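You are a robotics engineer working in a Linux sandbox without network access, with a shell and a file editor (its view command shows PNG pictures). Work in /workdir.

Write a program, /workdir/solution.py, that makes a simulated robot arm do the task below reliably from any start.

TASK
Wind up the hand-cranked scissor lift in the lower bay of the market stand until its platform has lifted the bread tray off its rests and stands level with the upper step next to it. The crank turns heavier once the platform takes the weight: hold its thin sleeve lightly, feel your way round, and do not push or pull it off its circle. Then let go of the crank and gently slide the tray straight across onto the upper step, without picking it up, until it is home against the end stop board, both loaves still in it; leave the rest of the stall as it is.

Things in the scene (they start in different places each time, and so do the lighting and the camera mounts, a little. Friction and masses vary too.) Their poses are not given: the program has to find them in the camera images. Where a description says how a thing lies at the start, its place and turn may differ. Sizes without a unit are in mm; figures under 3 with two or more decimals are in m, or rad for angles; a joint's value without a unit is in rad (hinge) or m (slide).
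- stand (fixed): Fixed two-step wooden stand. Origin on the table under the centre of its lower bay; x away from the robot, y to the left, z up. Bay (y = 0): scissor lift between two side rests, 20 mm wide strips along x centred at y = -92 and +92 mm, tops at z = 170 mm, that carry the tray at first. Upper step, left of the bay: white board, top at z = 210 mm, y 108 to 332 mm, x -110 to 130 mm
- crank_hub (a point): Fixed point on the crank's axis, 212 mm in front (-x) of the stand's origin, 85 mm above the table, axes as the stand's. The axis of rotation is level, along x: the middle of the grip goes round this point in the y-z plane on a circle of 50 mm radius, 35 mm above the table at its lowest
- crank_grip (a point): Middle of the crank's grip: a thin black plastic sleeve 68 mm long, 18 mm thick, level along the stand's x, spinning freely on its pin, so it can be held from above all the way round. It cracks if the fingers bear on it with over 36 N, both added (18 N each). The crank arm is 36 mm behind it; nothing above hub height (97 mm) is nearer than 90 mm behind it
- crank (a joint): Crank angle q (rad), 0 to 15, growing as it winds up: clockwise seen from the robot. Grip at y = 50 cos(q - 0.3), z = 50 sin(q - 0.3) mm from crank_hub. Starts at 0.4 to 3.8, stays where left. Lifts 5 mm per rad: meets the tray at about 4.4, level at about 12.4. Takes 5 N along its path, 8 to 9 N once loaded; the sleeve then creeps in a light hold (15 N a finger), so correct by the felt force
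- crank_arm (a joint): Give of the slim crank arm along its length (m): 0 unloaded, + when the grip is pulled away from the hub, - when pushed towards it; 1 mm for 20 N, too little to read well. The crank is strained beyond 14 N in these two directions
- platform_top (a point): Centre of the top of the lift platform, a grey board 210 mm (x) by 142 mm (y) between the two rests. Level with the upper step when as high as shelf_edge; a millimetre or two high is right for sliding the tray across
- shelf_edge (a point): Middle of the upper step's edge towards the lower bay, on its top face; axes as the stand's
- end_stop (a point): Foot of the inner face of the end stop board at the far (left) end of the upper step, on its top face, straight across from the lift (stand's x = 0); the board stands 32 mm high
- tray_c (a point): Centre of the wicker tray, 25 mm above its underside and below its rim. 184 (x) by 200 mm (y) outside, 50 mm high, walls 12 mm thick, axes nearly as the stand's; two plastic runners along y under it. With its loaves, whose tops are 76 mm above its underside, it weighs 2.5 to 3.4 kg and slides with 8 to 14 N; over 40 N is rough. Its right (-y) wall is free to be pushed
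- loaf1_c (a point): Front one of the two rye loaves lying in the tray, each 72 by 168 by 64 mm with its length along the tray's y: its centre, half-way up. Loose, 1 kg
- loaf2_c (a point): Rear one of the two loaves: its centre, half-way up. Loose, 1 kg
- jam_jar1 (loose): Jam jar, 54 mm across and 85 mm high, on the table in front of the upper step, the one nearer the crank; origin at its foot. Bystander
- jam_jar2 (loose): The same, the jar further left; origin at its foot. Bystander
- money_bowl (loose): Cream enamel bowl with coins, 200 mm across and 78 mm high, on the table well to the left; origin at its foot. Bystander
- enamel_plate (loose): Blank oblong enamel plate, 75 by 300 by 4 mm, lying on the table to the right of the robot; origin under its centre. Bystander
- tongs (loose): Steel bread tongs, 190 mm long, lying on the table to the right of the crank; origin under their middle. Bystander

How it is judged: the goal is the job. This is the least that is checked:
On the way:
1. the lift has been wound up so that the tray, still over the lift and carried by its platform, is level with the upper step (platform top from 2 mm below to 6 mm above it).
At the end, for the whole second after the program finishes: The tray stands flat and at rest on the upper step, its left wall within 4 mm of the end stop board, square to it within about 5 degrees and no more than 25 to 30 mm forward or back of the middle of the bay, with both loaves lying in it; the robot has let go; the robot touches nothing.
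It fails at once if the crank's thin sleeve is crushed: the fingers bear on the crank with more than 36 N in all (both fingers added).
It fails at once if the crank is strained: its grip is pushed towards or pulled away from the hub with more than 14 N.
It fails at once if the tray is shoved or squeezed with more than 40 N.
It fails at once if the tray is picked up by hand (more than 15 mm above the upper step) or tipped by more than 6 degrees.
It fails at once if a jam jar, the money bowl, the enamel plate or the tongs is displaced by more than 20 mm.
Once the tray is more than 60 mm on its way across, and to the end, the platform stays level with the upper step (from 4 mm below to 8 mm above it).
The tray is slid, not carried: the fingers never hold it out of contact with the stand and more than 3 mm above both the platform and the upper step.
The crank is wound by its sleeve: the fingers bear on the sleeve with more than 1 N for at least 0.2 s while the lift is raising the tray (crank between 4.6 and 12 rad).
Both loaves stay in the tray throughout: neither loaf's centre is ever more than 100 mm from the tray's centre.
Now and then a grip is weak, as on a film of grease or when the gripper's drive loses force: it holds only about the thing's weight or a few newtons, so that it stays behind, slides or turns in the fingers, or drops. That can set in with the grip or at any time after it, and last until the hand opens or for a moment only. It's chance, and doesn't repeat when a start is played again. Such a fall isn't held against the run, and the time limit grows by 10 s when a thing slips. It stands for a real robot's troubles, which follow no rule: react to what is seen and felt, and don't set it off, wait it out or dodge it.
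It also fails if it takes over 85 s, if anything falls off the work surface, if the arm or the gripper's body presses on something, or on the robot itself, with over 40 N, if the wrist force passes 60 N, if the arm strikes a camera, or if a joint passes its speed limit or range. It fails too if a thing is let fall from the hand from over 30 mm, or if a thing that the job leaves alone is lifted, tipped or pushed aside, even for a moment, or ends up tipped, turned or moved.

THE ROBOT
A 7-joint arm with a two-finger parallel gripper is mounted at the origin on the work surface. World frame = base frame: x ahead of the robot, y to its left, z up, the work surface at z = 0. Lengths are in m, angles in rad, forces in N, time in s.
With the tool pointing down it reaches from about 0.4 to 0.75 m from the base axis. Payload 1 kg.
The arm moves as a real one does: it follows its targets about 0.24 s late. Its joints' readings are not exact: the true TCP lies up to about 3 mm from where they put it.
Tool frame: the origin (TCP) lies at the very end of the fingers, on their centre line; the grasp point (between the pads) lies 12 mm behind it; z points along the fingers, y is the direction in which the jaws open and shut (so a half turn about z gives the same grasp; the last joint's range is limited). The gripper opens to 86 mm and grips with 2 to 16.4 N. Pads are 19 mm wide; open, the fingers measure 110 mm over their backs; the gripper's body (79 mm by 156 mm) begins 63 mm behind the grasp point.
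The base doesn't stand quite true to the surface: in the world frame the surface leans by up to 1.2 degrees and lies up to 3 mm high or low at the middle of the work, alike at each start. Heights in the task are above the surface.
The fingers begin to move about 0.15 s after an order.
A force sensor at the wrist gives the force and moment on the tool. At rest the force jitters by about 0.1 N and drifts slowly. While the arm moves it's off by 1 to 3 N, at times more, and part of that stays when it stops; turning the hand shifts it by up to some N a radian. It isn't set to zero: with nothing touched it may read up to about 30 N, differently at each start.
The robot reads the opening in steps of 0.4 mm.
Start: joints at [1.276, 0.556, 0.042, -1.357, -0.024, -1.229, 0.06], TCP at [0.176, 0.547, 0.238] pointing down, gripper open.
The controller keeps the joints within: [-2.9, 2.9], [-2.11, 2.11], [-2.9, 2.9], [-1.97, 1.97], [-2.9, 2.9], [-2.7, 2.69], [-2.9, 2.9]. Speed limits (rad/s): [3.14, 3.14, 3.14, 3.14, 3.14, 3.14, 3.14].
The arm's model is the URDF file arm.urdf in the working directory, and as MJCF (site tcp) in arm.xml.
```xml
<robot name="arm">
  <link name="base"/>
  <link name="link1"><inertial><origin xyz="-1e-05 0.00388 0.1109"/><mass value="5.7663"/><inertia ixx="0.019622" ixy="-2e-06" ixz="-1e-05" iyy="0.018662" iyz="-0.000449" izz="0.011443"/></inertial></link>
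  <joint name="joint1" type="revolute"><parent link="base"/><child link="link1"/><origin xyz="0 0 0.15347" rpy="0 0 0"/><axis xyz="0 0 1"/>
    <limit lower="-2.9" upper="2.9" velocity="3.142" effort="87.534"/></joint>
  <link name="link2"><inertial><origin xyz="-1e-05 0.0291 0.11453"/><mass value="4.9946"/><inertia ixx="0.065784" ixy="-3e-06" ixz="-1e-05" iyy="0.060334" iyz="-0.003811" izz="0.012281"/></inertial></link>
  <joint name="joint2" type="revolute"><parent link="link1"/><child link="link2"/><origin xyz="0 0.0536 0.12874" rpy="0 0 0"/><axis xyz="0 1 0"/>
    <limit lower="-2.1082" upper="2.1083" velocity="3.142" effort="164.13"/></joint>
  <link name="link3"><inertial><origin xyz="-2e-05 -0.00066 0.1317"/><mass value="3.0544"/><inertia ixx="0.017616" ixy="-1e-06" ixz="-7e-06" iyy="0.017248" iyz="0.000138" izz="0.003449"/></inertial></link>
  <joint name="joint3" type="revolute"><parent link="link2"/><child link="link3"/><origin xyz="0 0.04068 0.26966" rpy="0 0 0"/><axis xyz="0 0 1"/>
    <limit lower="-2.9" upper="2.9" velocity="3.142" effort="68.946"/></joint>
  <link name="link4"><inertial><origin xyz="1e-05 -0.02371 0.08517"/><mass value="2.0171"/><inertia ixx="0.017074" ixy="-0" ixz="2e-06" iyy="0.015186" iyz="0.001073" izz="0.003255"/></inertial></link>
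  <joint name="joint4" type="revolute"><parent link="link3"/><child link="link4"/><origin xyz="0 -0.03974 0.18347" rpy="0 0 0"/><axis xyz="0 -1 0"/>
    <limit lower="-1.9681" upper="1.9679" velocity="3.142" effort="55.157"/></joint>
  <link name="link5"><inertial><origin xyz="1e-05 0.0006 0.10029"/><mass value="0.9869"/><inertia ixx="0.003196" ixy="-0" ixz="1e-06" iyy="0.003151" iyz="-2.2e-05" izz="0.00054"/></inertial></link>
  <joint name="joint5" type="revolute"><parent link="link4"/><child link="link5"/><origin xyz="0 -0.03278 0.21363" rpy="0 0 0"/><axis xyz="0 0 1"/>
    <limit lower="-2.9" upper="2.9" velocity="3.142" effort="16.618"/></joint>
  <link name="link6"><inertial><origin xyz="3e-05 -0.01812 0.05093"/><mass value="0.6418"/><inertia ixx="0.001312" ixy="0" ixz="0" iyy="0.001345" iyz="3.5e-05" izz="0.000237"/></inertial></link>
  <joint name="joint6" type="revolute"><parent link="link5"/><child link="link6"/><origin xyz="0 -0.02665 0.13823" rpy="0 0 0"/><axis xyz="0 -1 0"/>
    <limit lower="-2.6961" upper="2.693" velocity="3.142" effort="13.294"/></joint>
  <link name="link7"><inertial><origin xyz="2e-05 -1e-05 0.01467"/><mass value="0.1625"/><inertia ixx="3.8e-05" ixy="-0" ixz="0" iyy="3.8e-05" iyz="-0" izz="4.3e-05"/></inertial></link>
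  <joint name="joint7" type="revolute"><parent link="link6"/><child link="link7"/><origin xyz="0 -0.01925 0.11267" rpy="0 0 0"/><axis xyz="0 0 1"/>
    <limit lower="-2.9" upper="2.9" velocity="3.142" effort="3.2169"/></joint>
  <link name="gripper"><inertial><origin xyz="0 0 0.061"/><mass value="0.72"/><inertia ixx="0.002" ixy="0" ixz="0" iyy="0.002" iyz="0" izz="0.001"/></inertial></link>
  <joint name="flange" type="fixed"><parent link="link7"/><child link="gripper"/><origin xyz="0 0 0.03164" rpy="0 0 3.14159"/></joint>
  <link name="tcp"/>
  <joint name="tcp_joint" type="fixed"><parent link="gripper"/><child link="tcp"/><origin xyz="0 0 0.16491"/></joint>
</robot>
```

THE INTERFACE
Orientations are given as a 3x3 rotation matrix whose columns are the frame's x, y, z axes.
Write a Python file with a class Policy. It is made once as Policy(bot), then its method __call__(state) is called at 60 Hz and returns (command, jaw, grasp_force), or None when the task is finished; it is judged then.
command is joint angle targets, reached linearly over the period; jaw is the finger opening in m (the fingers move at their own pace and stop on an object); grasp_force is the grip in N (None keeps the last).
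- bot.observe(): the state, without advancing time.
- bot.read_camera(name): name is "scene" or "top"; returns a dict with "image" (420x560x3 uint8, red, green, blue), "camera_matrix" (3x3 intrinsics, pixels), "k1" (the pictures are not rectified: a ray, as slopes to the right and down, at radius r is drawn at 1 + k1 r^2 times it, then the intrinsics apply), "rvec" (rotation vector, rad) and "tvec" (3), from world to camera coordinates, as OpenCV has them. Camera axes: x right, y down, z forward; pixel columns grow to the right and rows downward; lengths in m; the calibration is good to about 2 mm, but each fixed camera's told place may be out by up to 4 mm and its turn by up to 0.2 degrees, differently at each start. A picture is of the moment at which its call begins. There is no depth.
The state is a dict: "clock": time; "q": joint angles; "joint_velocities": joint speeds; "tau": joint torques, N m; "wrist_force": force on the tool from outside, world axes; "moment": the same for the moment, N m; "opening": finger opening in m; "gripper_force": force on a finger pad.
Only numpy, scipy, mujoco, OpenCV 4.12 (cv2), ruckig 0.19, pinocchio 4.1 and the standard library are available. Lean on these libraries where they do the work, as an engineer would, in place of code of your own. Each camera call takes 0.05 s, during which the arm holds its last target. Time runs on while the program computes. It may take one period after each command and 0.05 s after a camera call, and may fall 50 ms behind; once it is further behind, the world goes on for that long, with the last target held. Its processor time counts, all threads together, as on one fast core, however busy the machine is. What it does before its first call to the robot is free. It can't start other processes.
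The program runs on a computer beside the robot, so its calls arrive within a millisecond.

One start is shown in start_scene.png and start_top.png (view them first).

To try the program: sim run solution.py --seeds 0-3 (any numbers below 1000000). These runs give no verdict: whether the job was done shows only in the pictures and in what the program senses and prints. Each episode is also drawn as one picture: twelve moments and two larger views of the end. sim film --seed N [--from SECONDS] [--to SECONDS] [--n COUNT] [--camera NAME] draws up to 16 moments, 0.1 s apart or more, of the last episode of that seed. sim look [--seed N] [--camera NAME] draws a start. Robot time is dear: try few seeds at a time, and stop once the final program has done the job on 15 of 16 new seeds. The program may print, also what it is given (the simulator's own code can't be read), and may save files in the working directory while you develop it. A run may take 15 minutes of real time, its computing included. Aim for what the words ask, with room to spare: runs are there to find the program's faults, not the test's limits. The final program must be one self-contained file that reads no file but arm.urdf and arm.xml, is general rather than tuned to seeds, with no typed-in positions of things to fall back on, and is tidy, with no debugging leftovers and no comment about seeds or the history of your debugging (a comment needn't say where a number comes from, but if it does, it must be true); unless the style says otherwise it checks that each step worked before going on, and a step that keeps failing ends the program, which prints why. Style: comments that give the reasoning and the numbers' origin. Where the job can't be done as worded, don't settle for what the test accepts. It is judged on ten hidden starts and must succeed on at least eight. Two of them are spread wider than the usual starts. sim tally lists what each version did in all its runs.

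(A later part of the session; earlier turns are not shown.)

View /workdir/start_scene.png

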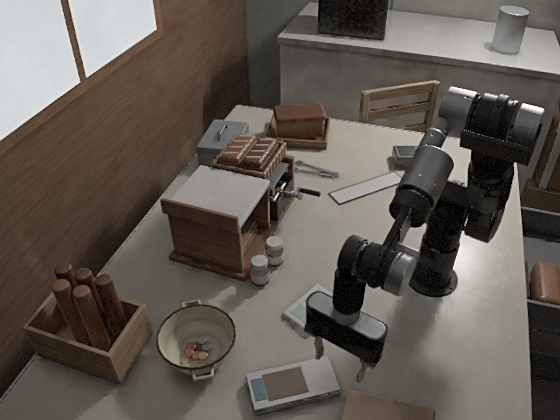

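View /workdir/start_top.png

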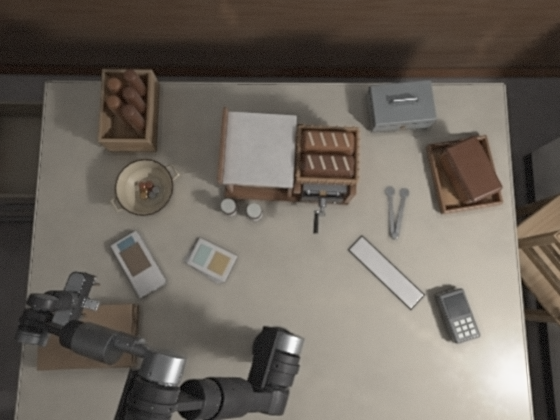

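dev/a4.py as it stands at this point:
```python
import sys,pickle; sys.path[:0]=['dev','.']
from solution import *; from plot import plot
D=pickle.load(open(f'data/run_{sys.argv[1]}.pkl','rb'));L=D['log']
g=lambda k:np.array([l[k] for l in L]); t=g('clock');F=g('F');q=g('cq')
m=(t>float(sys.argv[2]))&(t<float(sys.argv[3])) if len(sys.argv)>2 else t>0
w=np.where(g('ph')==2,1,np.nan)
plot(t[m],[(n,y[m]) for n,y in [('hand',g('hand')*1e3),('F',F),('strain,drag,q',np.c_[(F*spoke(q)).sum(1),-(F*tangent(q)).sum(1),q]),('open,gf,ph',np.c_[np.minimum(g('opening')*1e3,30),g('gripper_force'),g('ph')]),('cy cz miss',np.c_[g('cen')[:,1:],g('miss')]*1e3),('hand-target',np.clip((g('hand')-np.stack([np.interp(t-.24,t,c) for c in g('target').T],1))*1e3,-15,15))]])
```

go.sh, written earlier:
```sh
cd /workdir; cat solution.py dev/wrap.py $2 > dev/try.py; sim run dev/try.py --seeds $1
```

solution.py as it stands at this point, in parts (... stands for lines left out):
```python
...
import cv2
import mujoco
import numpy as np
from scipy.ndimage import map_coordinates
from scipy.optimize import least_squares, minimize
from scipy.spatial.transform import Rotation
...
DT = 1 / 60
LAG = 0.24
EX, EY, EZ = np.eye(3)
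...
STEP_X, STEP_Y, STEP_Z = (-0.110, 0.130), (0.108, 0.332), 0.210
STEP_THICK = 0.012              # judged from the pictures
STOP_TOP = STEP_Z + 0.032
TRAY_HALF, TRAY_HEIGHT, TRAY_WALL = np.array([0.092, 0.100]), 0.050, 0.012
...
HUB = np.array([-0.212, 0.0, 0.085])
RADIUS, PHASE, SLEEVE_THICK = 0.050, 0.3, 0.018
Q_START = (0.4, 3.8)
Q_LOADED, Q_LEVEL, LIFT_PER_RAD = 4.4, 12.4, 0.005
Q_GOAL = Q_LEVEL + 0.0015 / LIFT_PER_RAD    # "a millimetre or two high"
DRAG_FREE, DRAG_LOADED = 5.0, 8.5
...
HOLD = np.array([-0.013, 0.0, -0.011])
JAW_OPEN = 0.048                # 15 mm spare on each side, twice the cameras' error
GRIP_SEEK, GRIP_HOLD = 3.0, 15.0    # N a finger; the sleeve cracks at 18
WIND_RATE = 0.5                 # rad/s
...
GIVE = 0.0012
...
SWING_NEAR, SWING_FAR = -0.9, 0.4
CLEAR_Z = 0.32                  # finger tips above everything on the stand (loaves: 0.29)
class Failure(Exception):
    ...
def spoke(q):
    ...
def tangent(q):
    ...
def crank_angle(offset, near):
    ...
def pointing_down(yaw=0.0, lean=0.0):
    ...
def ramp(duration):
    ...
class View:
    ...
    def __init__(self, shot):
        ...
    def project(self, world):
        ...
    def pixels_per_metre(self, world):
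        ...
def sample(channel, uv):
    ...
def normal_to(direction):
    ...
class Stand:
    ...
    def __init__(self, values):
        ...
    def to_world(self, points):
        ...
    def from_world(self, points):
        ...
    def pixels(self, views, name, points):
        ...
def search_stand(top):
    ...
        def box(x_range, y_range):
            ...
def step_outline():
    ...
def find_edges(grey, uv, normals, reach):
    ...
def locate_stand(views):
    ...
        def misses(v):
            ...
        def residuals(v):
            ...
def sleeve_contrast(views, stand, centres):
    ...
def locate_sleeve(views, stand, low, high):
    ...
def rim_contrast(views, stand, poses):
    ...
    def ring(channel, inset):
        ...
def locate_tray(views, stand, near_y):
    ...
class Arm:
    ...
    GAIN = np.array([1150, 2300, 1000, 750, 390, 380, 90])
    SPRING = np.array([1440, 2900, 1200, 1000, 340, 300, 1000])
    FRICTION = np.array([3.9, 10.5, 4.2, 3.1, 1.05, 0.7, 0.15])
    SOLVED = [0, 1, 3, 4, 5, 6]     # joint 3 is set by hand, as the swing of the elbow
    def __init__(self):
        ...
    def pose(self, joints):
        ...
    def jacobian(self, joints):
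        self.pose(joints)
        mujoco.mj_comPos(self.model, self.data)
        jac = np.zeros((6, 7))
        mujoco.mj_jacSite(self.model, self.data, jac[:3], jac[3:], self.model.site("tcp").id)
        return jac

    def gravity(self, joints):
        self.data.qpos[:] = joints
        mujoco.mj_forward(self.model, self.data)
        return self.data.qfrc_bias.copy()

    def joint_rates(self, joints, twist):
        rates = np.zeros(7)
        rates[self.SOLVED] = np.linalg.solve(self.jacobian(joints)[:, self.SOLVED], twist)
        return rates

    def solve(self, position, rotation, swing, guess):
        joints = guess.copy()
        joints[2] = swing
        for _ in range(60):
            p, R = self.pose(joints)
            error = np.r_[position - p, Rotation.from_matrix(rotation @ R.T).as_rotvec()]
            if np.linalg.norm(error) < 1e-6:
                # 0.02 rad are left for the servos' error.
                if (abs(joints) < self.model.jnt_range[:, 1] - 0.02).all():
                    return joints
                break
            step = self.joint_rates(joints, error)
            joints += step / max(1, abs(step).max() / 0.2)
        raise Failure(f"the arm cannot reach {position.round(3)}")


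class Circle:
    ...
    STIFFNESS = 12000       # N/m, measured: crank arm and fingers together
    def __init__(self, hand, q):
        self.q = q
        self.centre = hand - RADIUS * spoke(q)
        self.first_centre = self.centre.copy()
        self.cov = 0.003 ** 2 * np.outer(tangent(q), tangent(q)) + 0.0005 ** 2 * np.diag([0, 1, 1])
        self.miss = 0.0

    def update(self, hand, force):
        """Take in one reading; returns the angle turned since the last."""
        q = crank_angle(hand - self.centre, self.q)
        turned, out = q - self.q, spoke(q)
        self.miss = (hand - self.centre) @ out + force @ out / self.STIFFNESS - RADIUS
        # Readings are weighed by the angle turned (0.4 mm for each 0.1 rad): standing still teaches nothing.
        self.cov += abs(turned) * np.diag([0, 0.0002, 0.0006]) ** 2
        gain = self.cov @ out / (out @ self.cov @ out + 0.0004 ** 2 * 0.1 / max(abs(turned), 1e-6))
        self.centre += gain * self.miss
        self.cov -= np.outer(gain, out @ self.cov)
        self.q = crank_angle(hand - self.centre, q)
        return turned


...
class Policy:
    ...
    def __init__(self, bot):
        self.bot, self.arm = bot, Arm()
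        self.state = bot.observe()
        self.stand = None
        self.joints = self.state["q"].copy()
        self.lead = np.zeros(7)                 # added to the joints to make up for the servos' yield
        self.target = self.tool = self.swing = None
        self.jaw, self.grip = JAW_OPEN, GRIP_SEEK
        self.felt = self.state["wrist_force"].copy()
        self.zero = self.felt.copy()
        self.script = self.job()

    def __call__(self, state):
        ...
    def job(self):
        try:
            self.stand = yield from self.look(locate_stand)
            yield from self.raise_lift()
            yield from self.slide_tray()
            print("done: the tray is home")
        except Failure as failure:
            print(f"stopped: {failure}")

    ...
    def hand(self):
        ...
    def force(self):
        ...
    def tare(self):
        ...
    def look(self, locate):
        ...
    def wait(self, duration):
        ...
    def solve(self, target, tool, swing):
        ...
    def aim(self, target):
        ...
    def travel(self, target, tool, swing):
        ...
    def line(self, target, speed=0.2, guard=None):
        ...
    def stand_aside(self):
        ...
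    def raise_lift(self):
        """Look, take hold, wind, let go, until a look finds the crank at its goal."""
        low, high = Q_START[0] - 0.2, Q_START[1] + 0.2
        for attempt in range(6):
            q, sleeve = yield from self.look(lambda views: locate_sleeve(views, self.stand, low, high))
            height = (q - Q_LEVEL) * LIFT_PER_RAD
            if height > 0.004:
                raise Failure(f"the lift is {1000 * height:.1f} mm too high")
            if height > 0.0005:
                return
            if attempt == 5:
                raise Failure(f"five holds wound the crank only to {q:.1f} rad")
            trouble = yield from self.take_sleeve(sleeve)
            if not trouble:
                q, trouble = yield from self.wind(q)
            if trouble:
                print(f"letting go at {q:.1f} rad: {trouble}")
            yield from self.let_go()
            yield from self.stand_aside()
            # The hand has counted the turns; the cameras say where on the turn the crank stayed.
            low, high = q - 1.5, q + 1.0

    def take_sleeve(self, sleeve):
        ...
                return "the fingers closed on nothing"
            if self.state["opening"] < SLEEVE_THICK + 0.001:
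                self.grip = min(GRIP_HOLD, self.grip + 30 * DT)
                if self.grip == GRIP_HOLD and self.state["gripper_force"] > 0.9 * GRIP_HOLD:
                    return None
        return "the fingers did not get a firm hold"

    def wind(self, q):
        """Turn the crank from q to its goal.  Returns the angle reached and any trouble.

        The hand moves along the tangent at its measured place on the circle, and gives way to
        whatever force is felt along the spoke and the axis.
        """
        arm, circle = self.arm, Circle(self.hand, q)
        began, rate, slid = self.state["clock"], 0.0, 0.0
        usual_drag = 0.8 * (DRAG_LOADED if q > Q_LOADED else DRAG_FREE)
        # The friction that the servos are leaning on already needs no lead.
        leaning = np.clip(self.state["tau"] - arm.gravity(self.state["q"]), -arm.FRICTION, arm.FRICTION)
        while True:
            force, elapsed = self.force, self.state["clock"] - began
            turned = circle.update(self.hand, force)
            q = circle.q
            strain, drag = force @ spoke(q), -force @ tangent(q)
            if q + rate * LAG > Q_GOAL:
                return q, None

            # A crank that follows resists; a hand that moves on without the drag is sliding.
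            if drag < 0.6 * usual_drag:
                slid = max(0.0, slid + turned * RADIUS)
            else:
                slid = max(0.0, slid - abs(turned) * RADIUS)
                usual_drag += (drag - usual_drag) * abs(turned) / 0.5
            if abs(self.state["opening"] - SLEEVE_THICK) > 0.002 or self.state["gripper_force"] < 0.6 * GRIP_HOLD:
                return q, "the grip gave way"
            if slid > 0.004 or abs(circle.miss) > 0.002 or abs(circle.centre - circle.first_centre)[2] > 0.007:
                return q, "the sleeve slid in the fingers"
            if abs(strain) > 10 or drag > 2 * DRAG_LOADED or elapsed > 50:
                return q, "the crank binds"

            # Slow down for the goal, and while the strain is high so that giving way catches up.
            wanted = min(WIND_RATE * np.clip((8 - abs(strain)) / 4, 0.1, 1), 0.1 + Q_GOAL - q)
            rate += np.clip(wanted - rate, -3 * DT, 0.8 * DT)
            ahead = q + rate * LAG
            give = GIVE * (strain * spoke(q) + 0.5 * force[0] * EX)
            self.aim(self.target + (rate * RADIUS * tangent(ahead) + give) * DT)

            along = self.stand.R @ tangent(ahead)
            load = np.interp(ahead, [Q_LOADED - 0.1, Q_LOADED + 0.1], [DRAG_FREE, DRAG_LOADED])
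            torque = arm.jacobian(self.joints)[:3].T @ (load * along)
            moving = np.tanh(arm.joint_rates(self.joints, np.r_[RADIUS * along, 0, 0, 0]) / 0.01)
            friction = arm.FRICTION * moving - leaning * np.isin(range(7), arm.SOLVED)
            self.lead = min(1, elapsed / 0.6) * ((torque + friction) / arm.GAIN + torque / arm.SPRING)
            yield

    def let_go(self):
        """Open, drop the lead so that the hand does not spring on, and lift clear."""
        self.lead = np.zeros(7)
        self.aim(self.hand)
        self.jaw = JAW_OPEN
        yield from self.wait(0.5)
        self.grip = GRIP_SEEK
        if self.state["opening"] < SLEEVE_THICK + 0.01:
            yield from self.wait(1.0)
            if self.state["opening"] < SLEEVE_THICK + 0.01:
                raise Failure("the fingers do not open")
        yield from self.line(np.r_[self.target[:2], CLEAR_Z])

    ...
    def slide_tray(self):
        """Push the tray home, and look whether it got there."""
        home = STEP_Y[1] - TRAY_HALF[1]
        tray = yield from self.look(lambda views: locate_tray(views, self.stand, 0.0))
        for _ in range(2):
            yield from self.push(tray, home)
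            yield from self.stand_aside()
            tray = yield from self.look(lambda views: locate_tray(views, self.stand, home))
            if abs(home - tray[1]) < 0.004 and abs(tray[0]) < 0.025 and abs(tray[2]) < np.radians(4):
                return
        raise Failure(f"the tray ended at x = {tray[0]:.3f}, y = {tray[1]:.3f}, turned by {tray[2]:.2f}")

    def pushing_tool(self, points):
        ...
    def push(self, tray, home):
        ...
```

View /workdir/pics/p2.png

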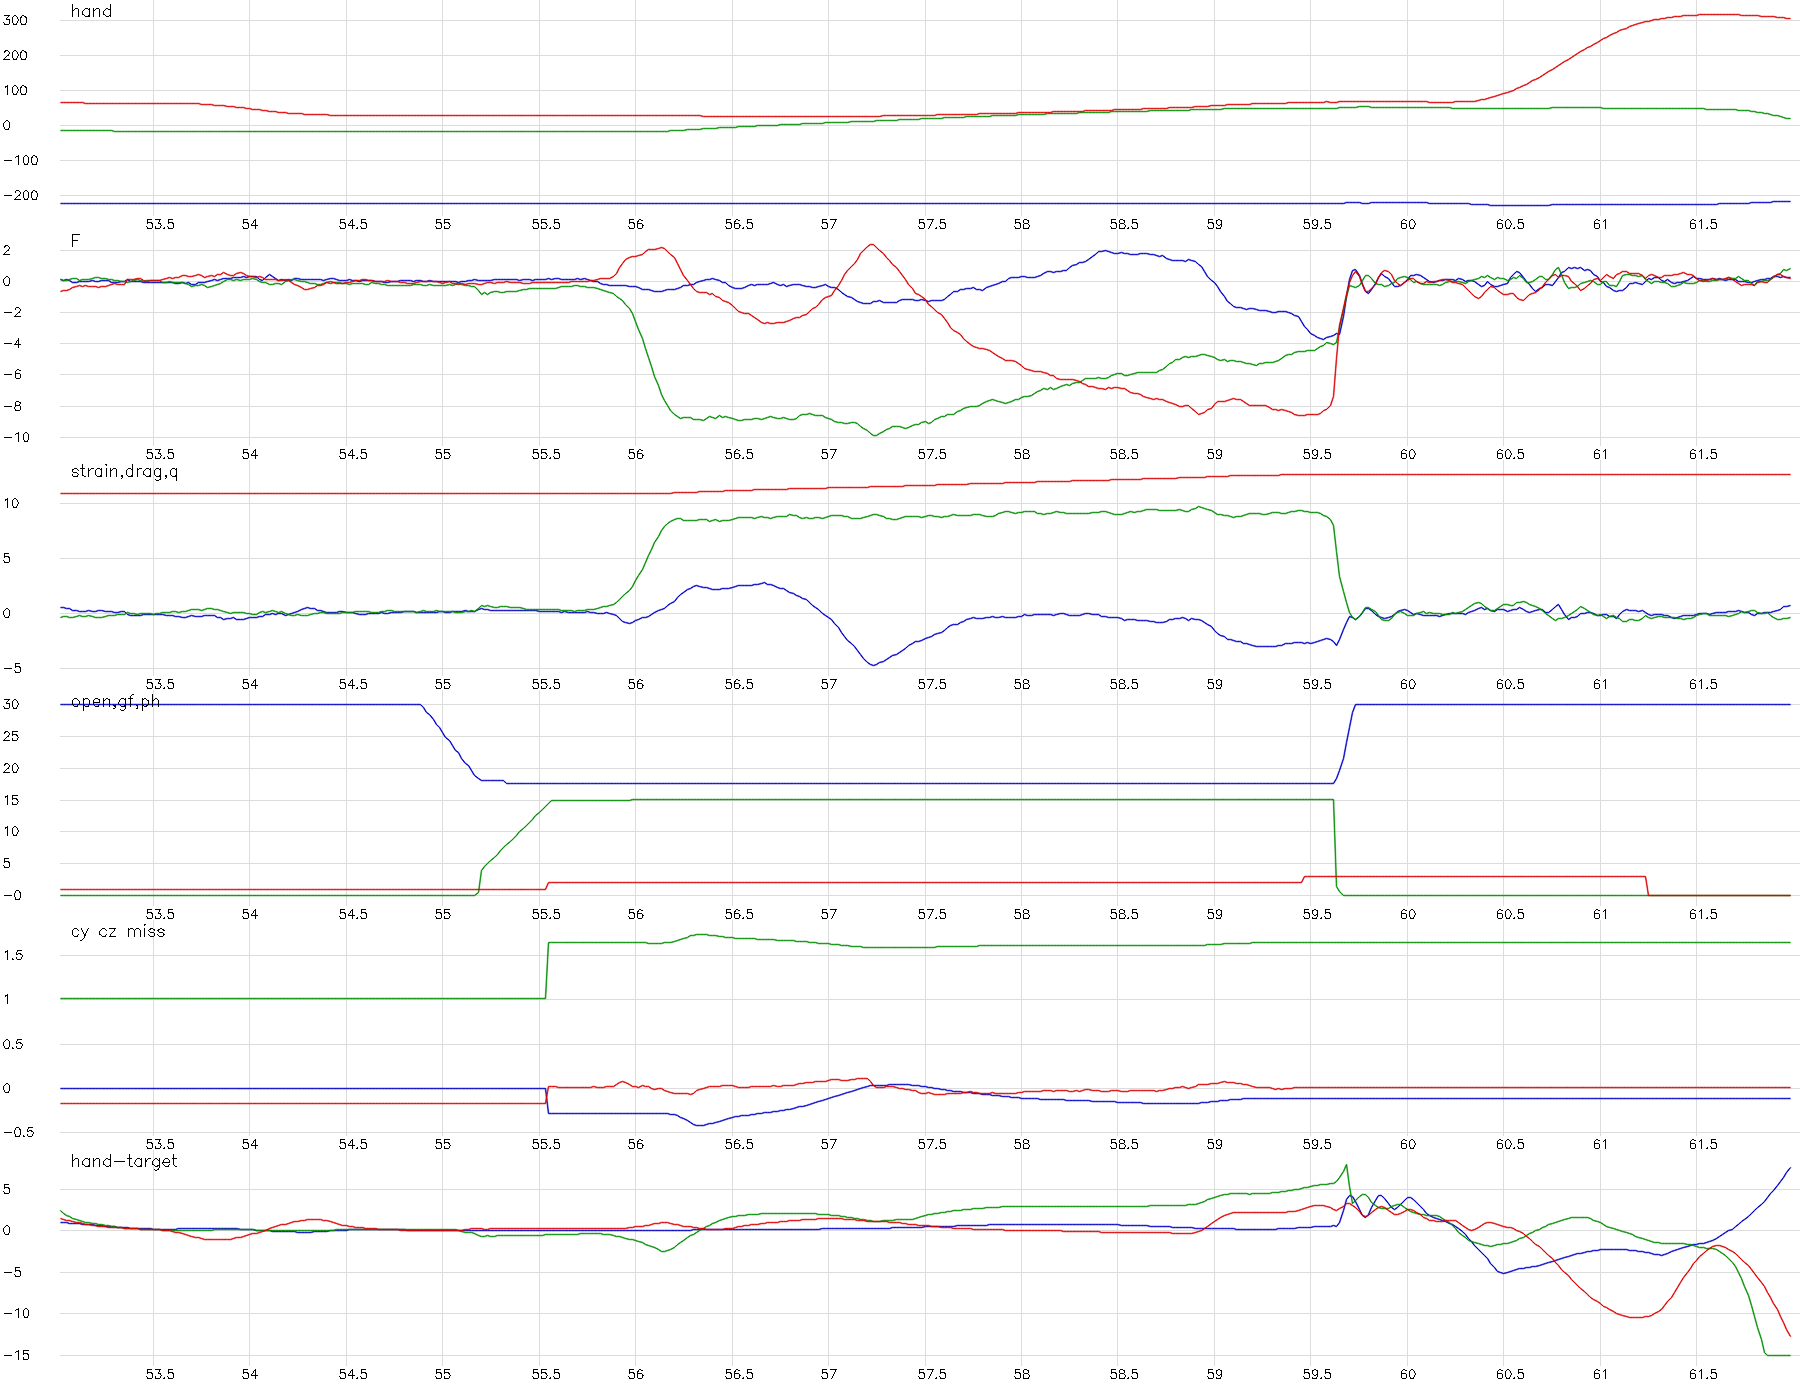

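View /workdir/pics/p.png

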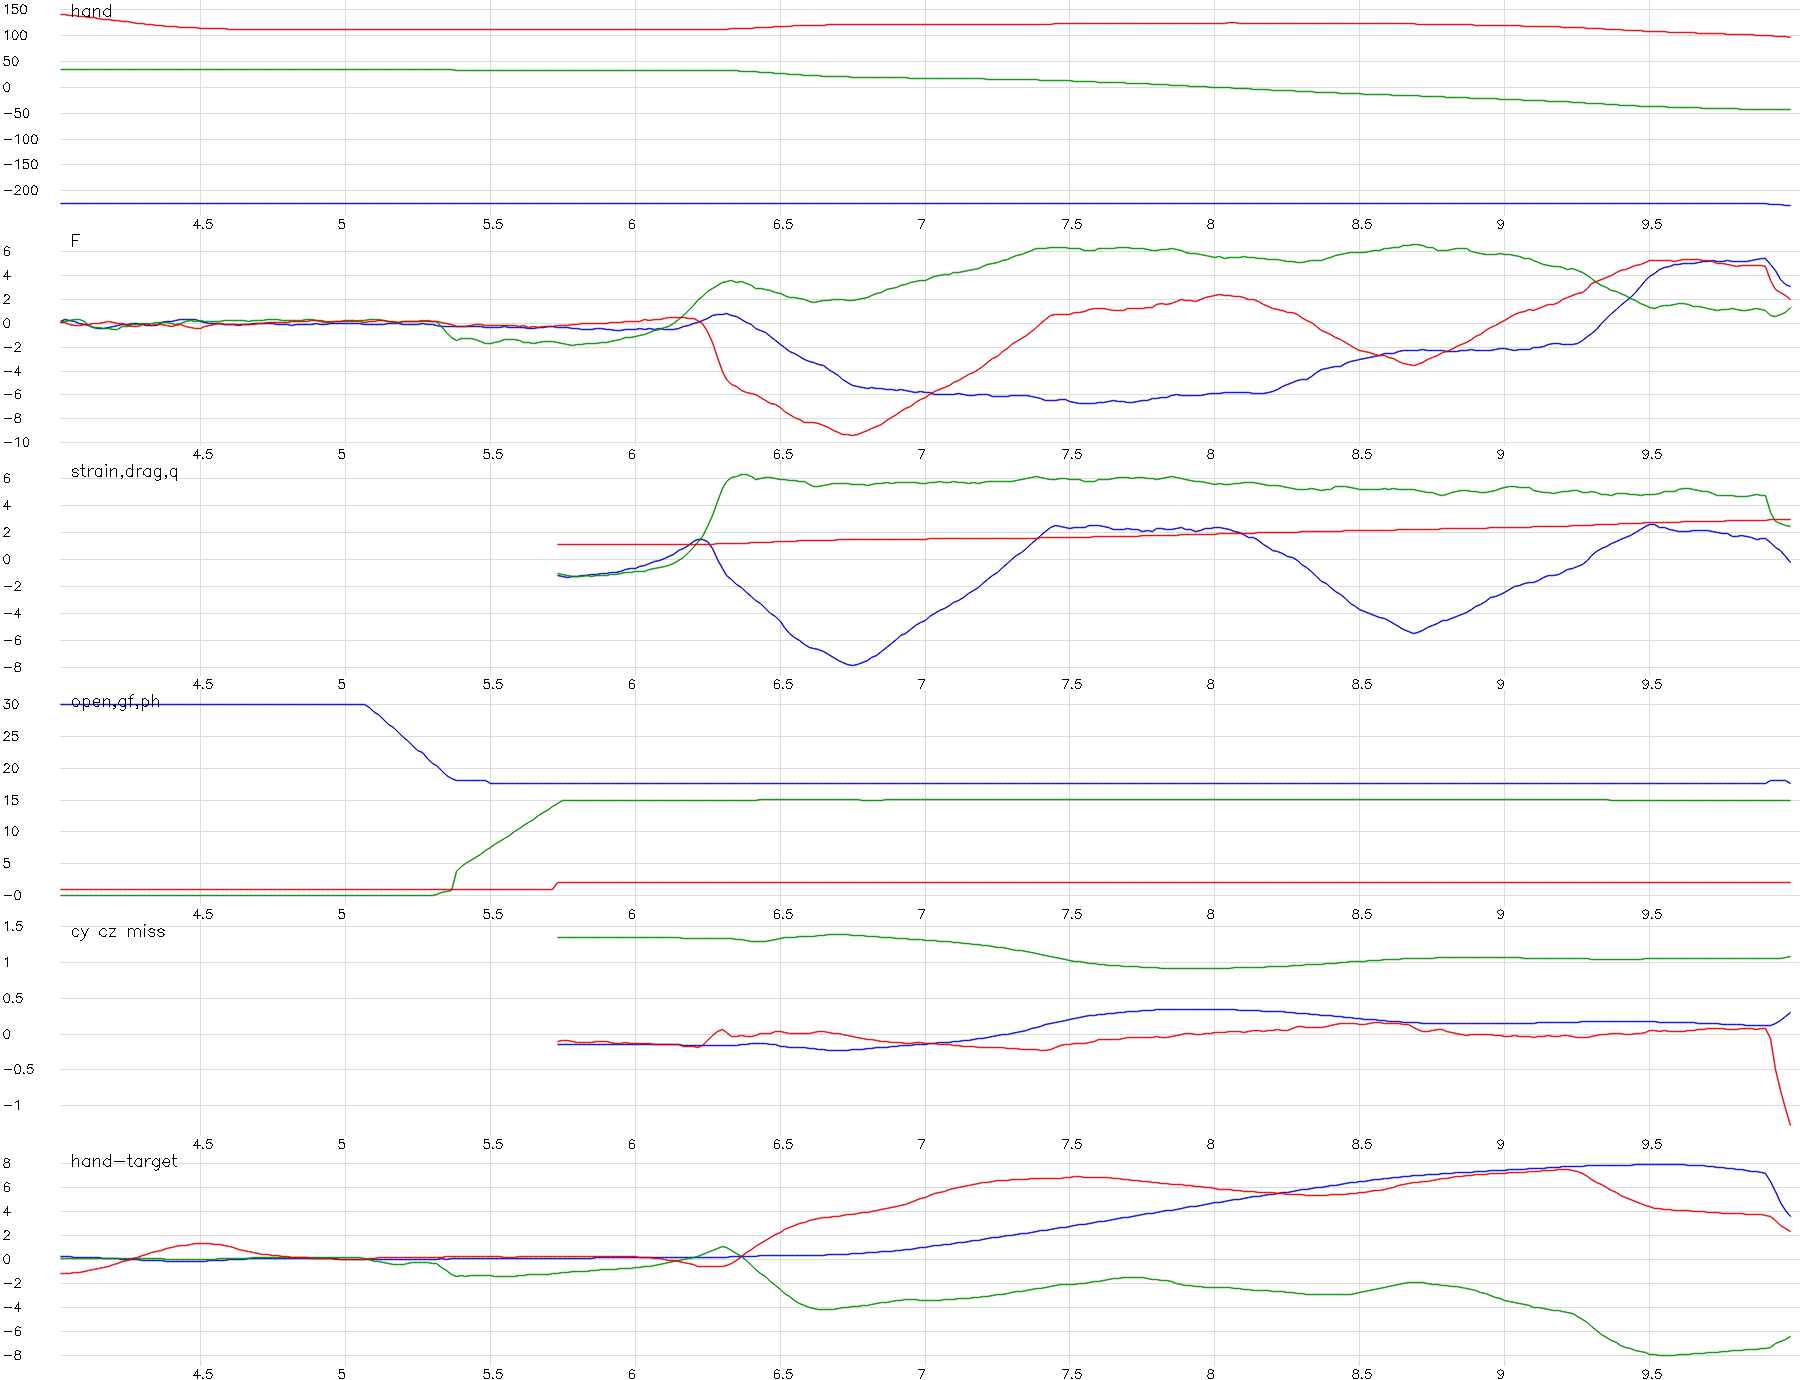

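```bash
cd /workdir; python - <<'E'
s=open('solution.py').read()
def rep(a,b,n=1):
    global s
    assert s.count(a)==n,a
    s=s.replace(a,b)
a=s.index("    def wind(self, q):"); b=s.index("    def let_go(self)")
s=s[:a]+'''    def wind(self, q):
        """Turn the crank from q to its goal.  Returns the angle reached and any trouble.

        The hand moves along the tangent at its measured place on the circle, and gives way to
        whatever force is felt along the spoke and the axis.
        """
        circle = Circle(self.hand, q)
        began, rate = self.state["clock"], 0.0
        last_give, last_error = np.zeros(3), np.zeros(7)
        leaning = self.arm.friction_now(self.state)
        while True:
            force, elapsed = self.force, self.state["clock"] - began
            circle.update(self.hand, force)
            q = circle.q
            ahead = q + rate * LAG      # where the crank will be when this order takes effect
            strain, drag = force @ spoke(q), -force @ tangent(q)
            if ahead > Q_GOAL:
                return q, None
            if abs(self.state["opening"] - SLEEVE_THICK) > 0.002 or self.state["gripper_force"] < 0.6 * GRIP_HOLD:
                return q, "the grip gave way"
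            if circle.slipping():
                return q, "the sleeve slid in the fingers"
            if abs(strain) > 10 or drag > 2 * DRAG_LOADED or elapsed > 50:     # it is strained at 14 N
                return q, "the crank binds"

            # Slow down for the goal, and while the strain is high so that giving way catches up.
            wanted = min(WIND_RATE * np.clip((7 - abs(strain)) / 4, 0.1, 1), 0.1 + Q_GOAL - q)
            rate += np.clip(wanted - rate, -3 * DT, 0.5 * DT)
            give = GIVE * (strain * spoke(q) + 0.5 * force[0] * EX)
            # Giving way 0.1 s ahead of time wins back part of the arm's lag.
            self.aim(self.target + (rate * RADIUS * tangent(ahead) + give) * DT + 0.1 * (give - last_give))

            # Lead the joints by the error the servos are about to make.  Under the free crank's
            # light load they still integrate part of the time, so there half is enough.
            loaded = np.clip((ahead - Q_LOADED) / 0.2 + 0.5, 0, 1)
            load = DRAG_FREE + loaded * (DRAG_LOADED - DRAG_FREE)
            error = min(1.0, elapsed) * self.arm.servo_error(self.joints, self.stand.R @ tangent(ahead), load, leaning)
            self.lead += (0.5 + 0.5 * loaded) * (error - last_error)
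            last_give, last_error = give, error
            yield

'''+s[b:]
rep('''    def gravity(self, joints):
        self.data.qpos[:] = joints
        mujoco.mj_forward(self.model, self.data)
        return self.data.qfrc_bias.copy()

''','')
rep('''    def solve(self, position, rotation, swing, guess):''','''    def friction_now(self, state):
        """The friction that the servos of the moving joints lean on while the arm is at rest."""
        self.data.qpos[:] = state["q"]
        mujoco.mj_forward(self.model, self.data)
        excess = np.clip(state["tau"] - self.data.qfrc_bias, -self.FRICTION, self.FRICTION)
        return excess * np.isin(range(7), self.SOLVED)

    def servo_error(self, joints, direction, load, leaning):
        """How far the joints fall behind when the hand moves in a world direction against load newtons."""
        torque = self.jacobian(joints)[:3].T @ (load * direction)
        # Friction changes sides as a joint reverses; 0.2 rad/m smooths that over about half a second.
        sense = np.tanh(self.joint_rates(joints, np.r_[direction, 0, 0, 0]) / 0.2)
        return (torque + self.FRICTION * sense - leaning) / self.GAIN + torque / self.SPRING

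    def solve(self, position, rotation, swing, guess):''')
rep('''        self.miss = 0.0

    def update(self, hand, force):
        """Take in one reading; returns the angle turned since the last."""
''','''        self.miss = 0.0         # how far the hand is off the circle, beyond what the force explains
        self.slid = 0.0         # how far it has lately gone on without the crank's drag
        self.usual_drag = 0.8 * (DRAG_LOADED if q > Q_LOADED else DRAG_FREE)

    def update(self, hand, force):
''')
rep('''        return turned
''','''
        # At the sides of the circle a slip runs along it and hardly shows as a miss.  But a
        # crank that follows resists, so there the drag tells.
        drag = -force @ tangent(q)
        if drag < 0.6 * self.usual_drag:
            self.slid = max(0.0, self.slid + turned * RADIUS)
        else:
            self.slid = max(0.0, self.slid - abs(turned) * RADIUS)
            self.usual_drag += (drag - self.usual_drag) * abs(turned) / 0.5

    def slipping(self):
        """A sound hold misses by under 0.5 mm and its centre settles within 3 mm (measured)."""
        return abs(self.miss) > 0.002 or self.slid > 0.004 or abs(self.centre - self.first_centre)[2] > 0.007
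''')
open('solution.py','w').write(s)
E
sh dev/go.sh 7,2,10,4
```

```text
seed 7: ran (51.04 s, 0.38 s of it while the program computed)
  peaks (forces smoothed over 0.04 s; joint_speed as a share of its limit): {'wrist_N': 13.98, 'joint_speed': 0.47}
  printed:
       locate_stand t=0.0 [ 6.282e-01 -8.620e-02 -5.000e-04]
       locate_sleeve t=0.0 [ 1.1271 -0.212   0.0348  0.1229]
       locate_sleeve t=33.3 [12.721  -0.212   0.0504  0.0776]
       locate_tray t=33.3 [ 0.002  -0.0001  0.0096]
       locate_tray t=49.6 [-0.0006  0.2317  0.0026]
    done: the tray is home
       id 2532395747 | wind 23.4s strain -5.1..2.9 drag max 10.1 Fx 5.8 miss 0.1 qend 12.67 cen [ 0.1 -0.2  1.5] dz 0.7 | grasp 1.4 release strain 0.6 | push max 14.1 med 6.2 y 123.1
seed 2: ran (50.19 s, 0.42 s of it while the program computed)
  peaks (forces smoothed over 0.04 s; joint_speed as a share of its limit): {'wrist_N': 14.39, 'joint_speed': 0.47}
  printed:
       locate_stand t=0.0 [ 0.6219 -0.1252 -0.0009]
       locate_sleeve t=0.0 [ 1.5535 -0.212   0.0163  0.1346]
       locate_sleeve t=32.7 [12.7425 -0.212   0.0514  0.0786]
       locate_tray t=32.7 [ 0.004  -0.0006 -0.0173]
       locate_tray t=48.5 [-0.0026  0.2314  0.0049]
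    done: the tray is home
       id 3689304533 | wind 22.9s strain -5.5..4.2 drag max 9.5 Fx 6.5 miss 0.2 qend 12.66 cen [ 0.1 -3.   2.9] dz 0.7 | grasp 4.5 release strain 0.5 | push max 14.6 med 6.4 y 119.6
seed 10: ran (52.23 s, 0.64 s of it while the program computed)
  peaks (forces smoothed over 0.04 s; joint_speed as a share of its limit): {'wrist_N': 15.07, 'joint_speed': 0.47}
  printed:
       locate_stand t=0.0 [ 6.578e-01 -1.825e-01 -6.000e-04]
       locate_sleeve t=0.0 [ 1.1513 -0.212   0.0344  0.1242]
       locate_sleeve t=33.8 [12.7245 -0.212   0.0517  0.0776]
       locate_tray t=33.8 [ 0.0035 -0.0026  0.0142]
       locate_tray t=50.6 [ 0.0049  0.2318 -0.014 ]
    done: the tray is home
       id 2855100390 | wind 23.9s strain -5.9..4.3 drag max 9.7 Fx 5.7 miss 0.2 qend 12.66 cen [-0.1 -0.   1.6] dz 0.8 | grasp 1.7 release strain 2.5 | push max 15.0 med 6.6 y 123.7
seed 4: ran (48.29 s, 0.84 s of it while the program computed)
  peaks (forces smoothed over 0.04 s; joint_speed as a share of its limit): {'wrist_N': 13.88, 'joint_speed': 0.47}
  printed:
       locate_stand t=0.0 [ 0.6355 -0.1264 -0.0009]
       locate_sleeve t=0.0 [ 2.68   -0.212  -0.0362  0.1195]
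       locate_sleeve t=30.4 [12.763  -0.212   0.052   0.0796]
       locate_tray t=30.4 [ 0.0042 -0.001  -0.018 ]
       locate_tray t=46.6 [ 0.0011  0.232  -0.0049]
    done: the tray is home
       id 3047102987 | wind 20.4s strain -3.9..4.3 drag max 9.3 Fx 6.2 miss 0.3 qend 12.67 cen [ 0.1 -0.3  5.6] dz 5.0 | grasp 4.3 release strain 0.9 | push max 13.7 med 5.5 y 123.1
seed 2 drawn, picture: /workdir/pics/film_23_2.png
seed 4 drawn, picture: /workdir/pics/film_23_4.png
seed 7 drawn, picture: /workdir/pics/film_23_7.png
seed 10 drawn, picture: /workdir/pics/film_23_10.png
4 run
```

```bash
cd /workdir; python dev/a4.py 3047102987 3 28
```

View /workdir/pics/p.png

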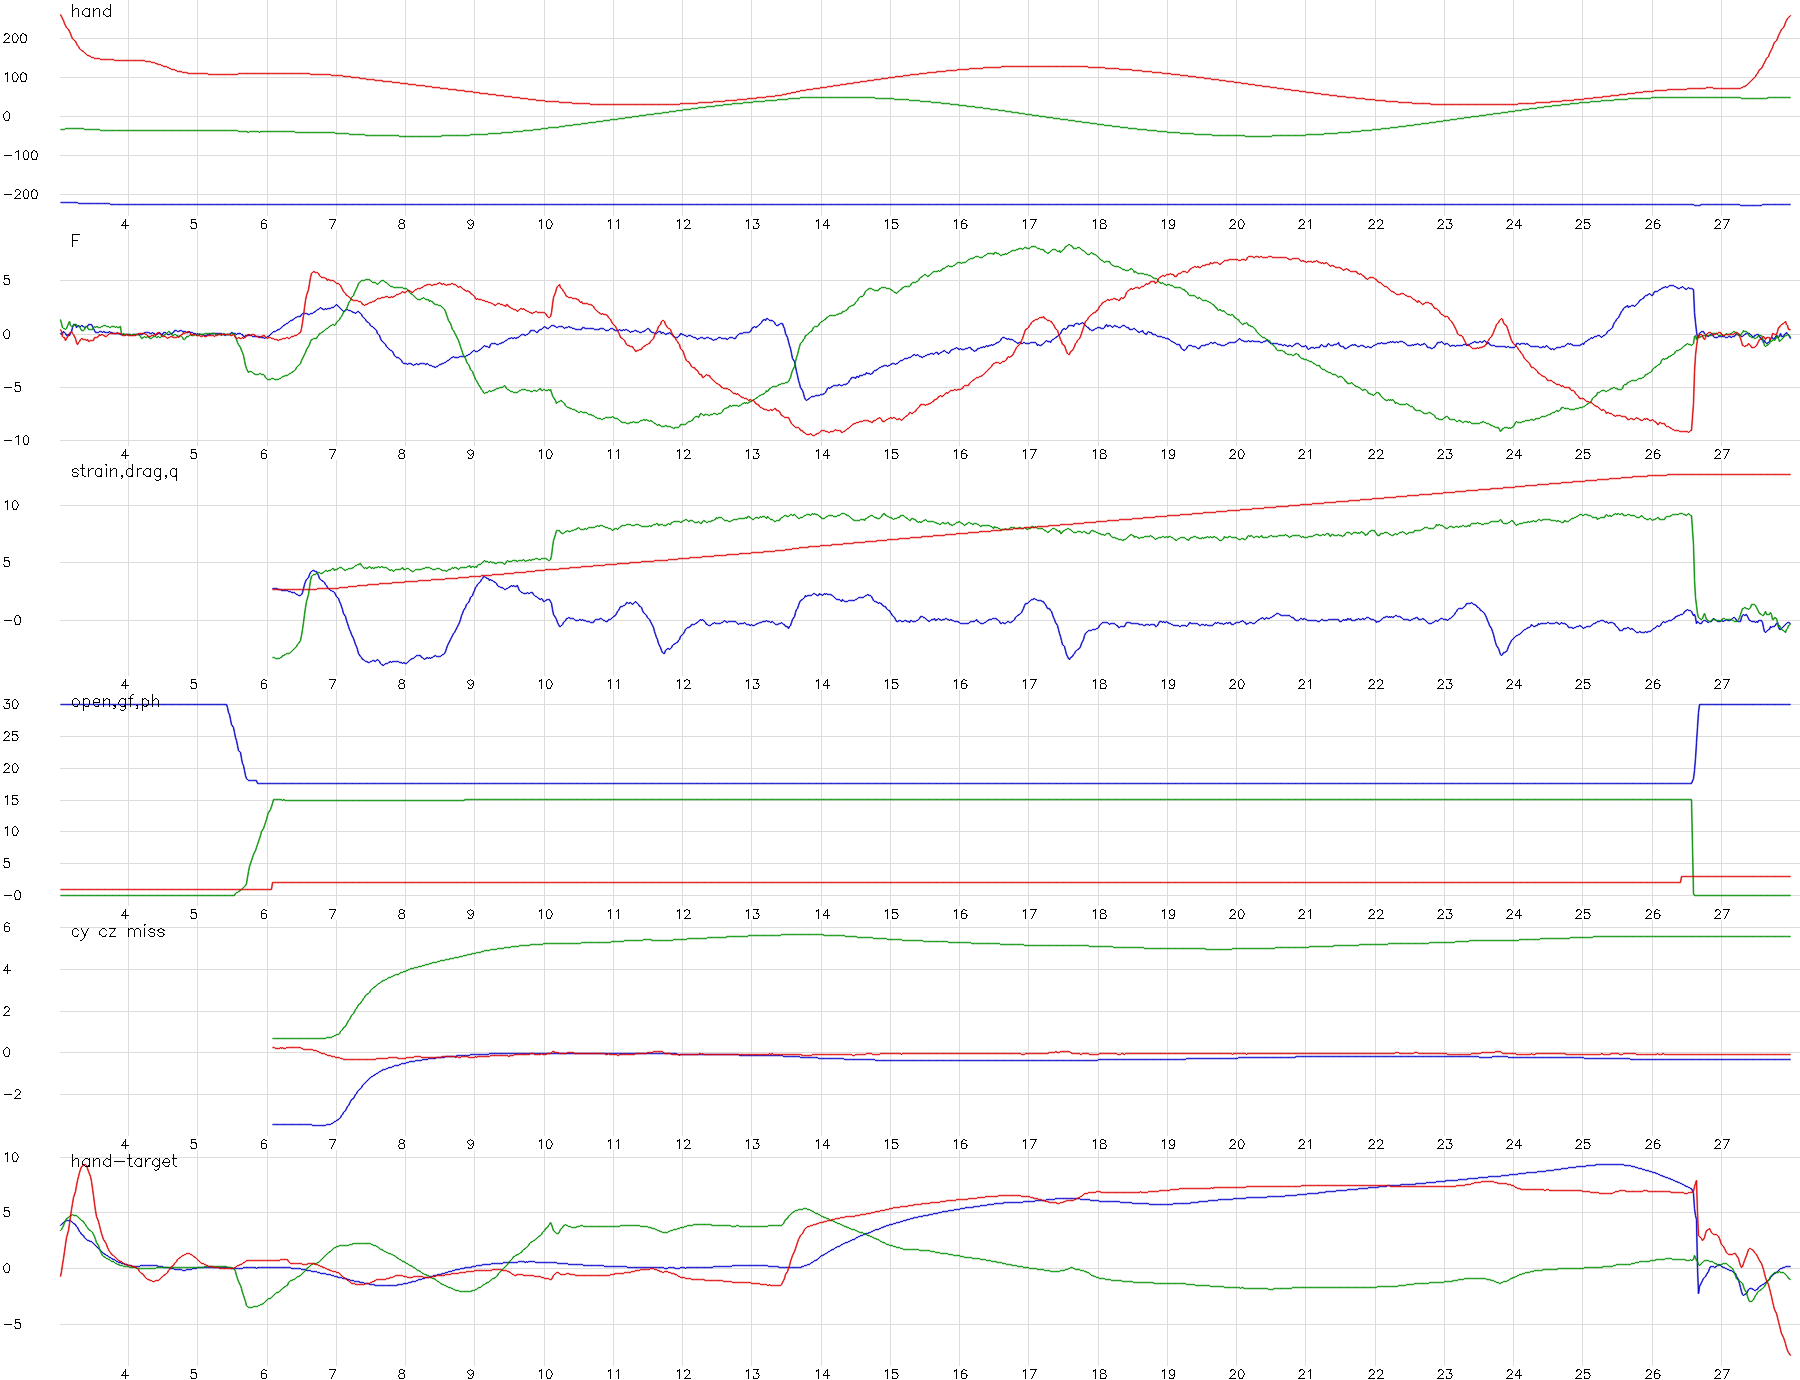

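```bash
cd /workdir; python - <<'E'
s=open('solution.py').read()
def rep(a,b,n=1):
    global s
    assert s.count(a)==n,a
    s=s.replace(a,b)
rep("settles within 3 mm","settles within about 5 mm"); rep("[2] > 0.007","[2] > 0.009")
rep("self.cov = 0.003 ** 2","self.cov = 0.004 ** 2")
rep('''            print("done: the tray is home")
''','')
rep('''            if height > 0.0005:
''','''            if height > 0.0005:
                print(f"lift up: crank seen at {q:.2f} rad, strained by {self.peak_strain:.1f} N at most")
''')
rep('''            if ahead > Q_GOAL:
''','''            self.peak_strain = max(self.peak_strain, abs(strain))
            if ahead > Q_GOAL:
''')
rep('''        self.script = self.job()''','''        self.peak_strain = 0.0
        self.script = self.job()''')
rep('''            if abs(home - tray[1]) < 0.004 and abs(tray[0]) < 0.025 and abs(tray[2]) < np.radians(4):
                return
        raise Failure(f"the tray ended at x = {tray[0]:.3f}, y = {tray[1]:.3f}, turned by {tray[2]:.2f}")''','''            x, gap, turn = 1000 * tray[0], 1000 * (home - tray[1]), np.degrees(tray[2])
            seen = f"{gap:.1f} mm from the stop, {x:.0f} mm off the middle, turned {turn:.1f} degrees"
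            if abs(gap) < 3 and abs(x) < 22 and abs(turn) < 4:      # just inside the task's limits
                print(f"tray home: seen {seen}")
                return
        raise Failure(f"after two pushes the tray is {seen}")''')
open('solution.py','w').write(s)
E
cat > dev/inj.py <<'E'

_todo=[9.6]; _weak=[True]; _closed=[False]; _mask=[False]
def INJECT_IN(s,st):
    return dict(st,gripper_force=15.0) if _weak[0] and _mask[0] else st
def INJECT(s,r,c):
    if s.ph==2 and _todo and c.q>_todo[0]:
        print('   inject at',round(c.q,2),'t',round(s.state['clock'],2)); _todo.pop(0); _weak[0]=_mask[0]=True
    if _weak[0] and s.ph==3 and s.state['opening']>.024: _weak[0]=False; print('   opened t',round(s.state['clock'],2))
    return (r[0],r[1],2.0) if _weak[0] else r
def _job(s):
    yield from _Base.job(s)
    s.jaw=0;s.grip=8; s.ph=9
    yield from s.travel(np.array([-.05,0,.27]),s.tool,SWING_FAR)
    for y in (.0,.055,.116):
        yield from s.line(np.array([-.05,y,.219])); yield from s.tare()
        while s.force[2]<3 and s.target[2]>.19:
            s.aim(s.target-EZ*.007*DT); yield
        print('   touch',(s.hand*1e3).round(1)); yield from s.line(np.array([-.05,y,.222]))
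Policy.job=_job
E
sh dev/go.sh 8 dev/inj.py
```

```text
seed 8: ran (77.93 s, 0.36 s of it while the program computed)
  peaks (forces smoothed over 0.04 s; joint_speed as a share of its limit): {'wrist_N': 15.77, 'joint_speed': 0.47}
  printed:
       locate_stand t=0.0 [ 0.6389 -0.0329  0.    ]
       locate_sleeve t=0.0 [ 3.4399 -0.212  -0.0469  0.0851]
    letting go at 3.4 rad: the fingers did not get a firm hold
       opened t 7.83
       locate_sleeve t=11.3 [ 3.4504 -0.212  -0.0469  0.0846]
       inject at 9.6 t 29.31
    letting go at 9.7 rad: the sleeve slid in the fingers
       opened t 29.69
       locate_sleeve t=33.1 [ 9.5258 -0.212  -0.0465  0.0944]
       locate_sleeve t=49.7 [12.7455 -0.212   0.0519  0.0787]
    lift up: crank seen at 12.75 rad, strained by 3.9 N at most
       locate_tray t=49.7 [ 0.0074 -0.0022 -0.0075]
       locate_tray t=66.4 [ 0.0042  0.2318 -0.0082]
    tray home: seen 0.2 mm from the stop, 4 mm off the middle, turned -0.5 degrees
       touch [-49.9   0.3 212.2]
       touch [-49.9  54.9 212.4]
       touch [-49.9 116.3 211.2]
       id 259936379 | wind 19.5s strain -3.3..3.9 drag max 9.5 Fx 6.6 miss 0.4 qend 12.67 cen [-0.1  2.1  3.7] dz 4.0 | grasp 0.7 release strain 2.8 | push max 16.1 med 7.1 y 125.0
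seed 8 drawn, picture: /workdir/pics/film_24_8.png
1 run
```

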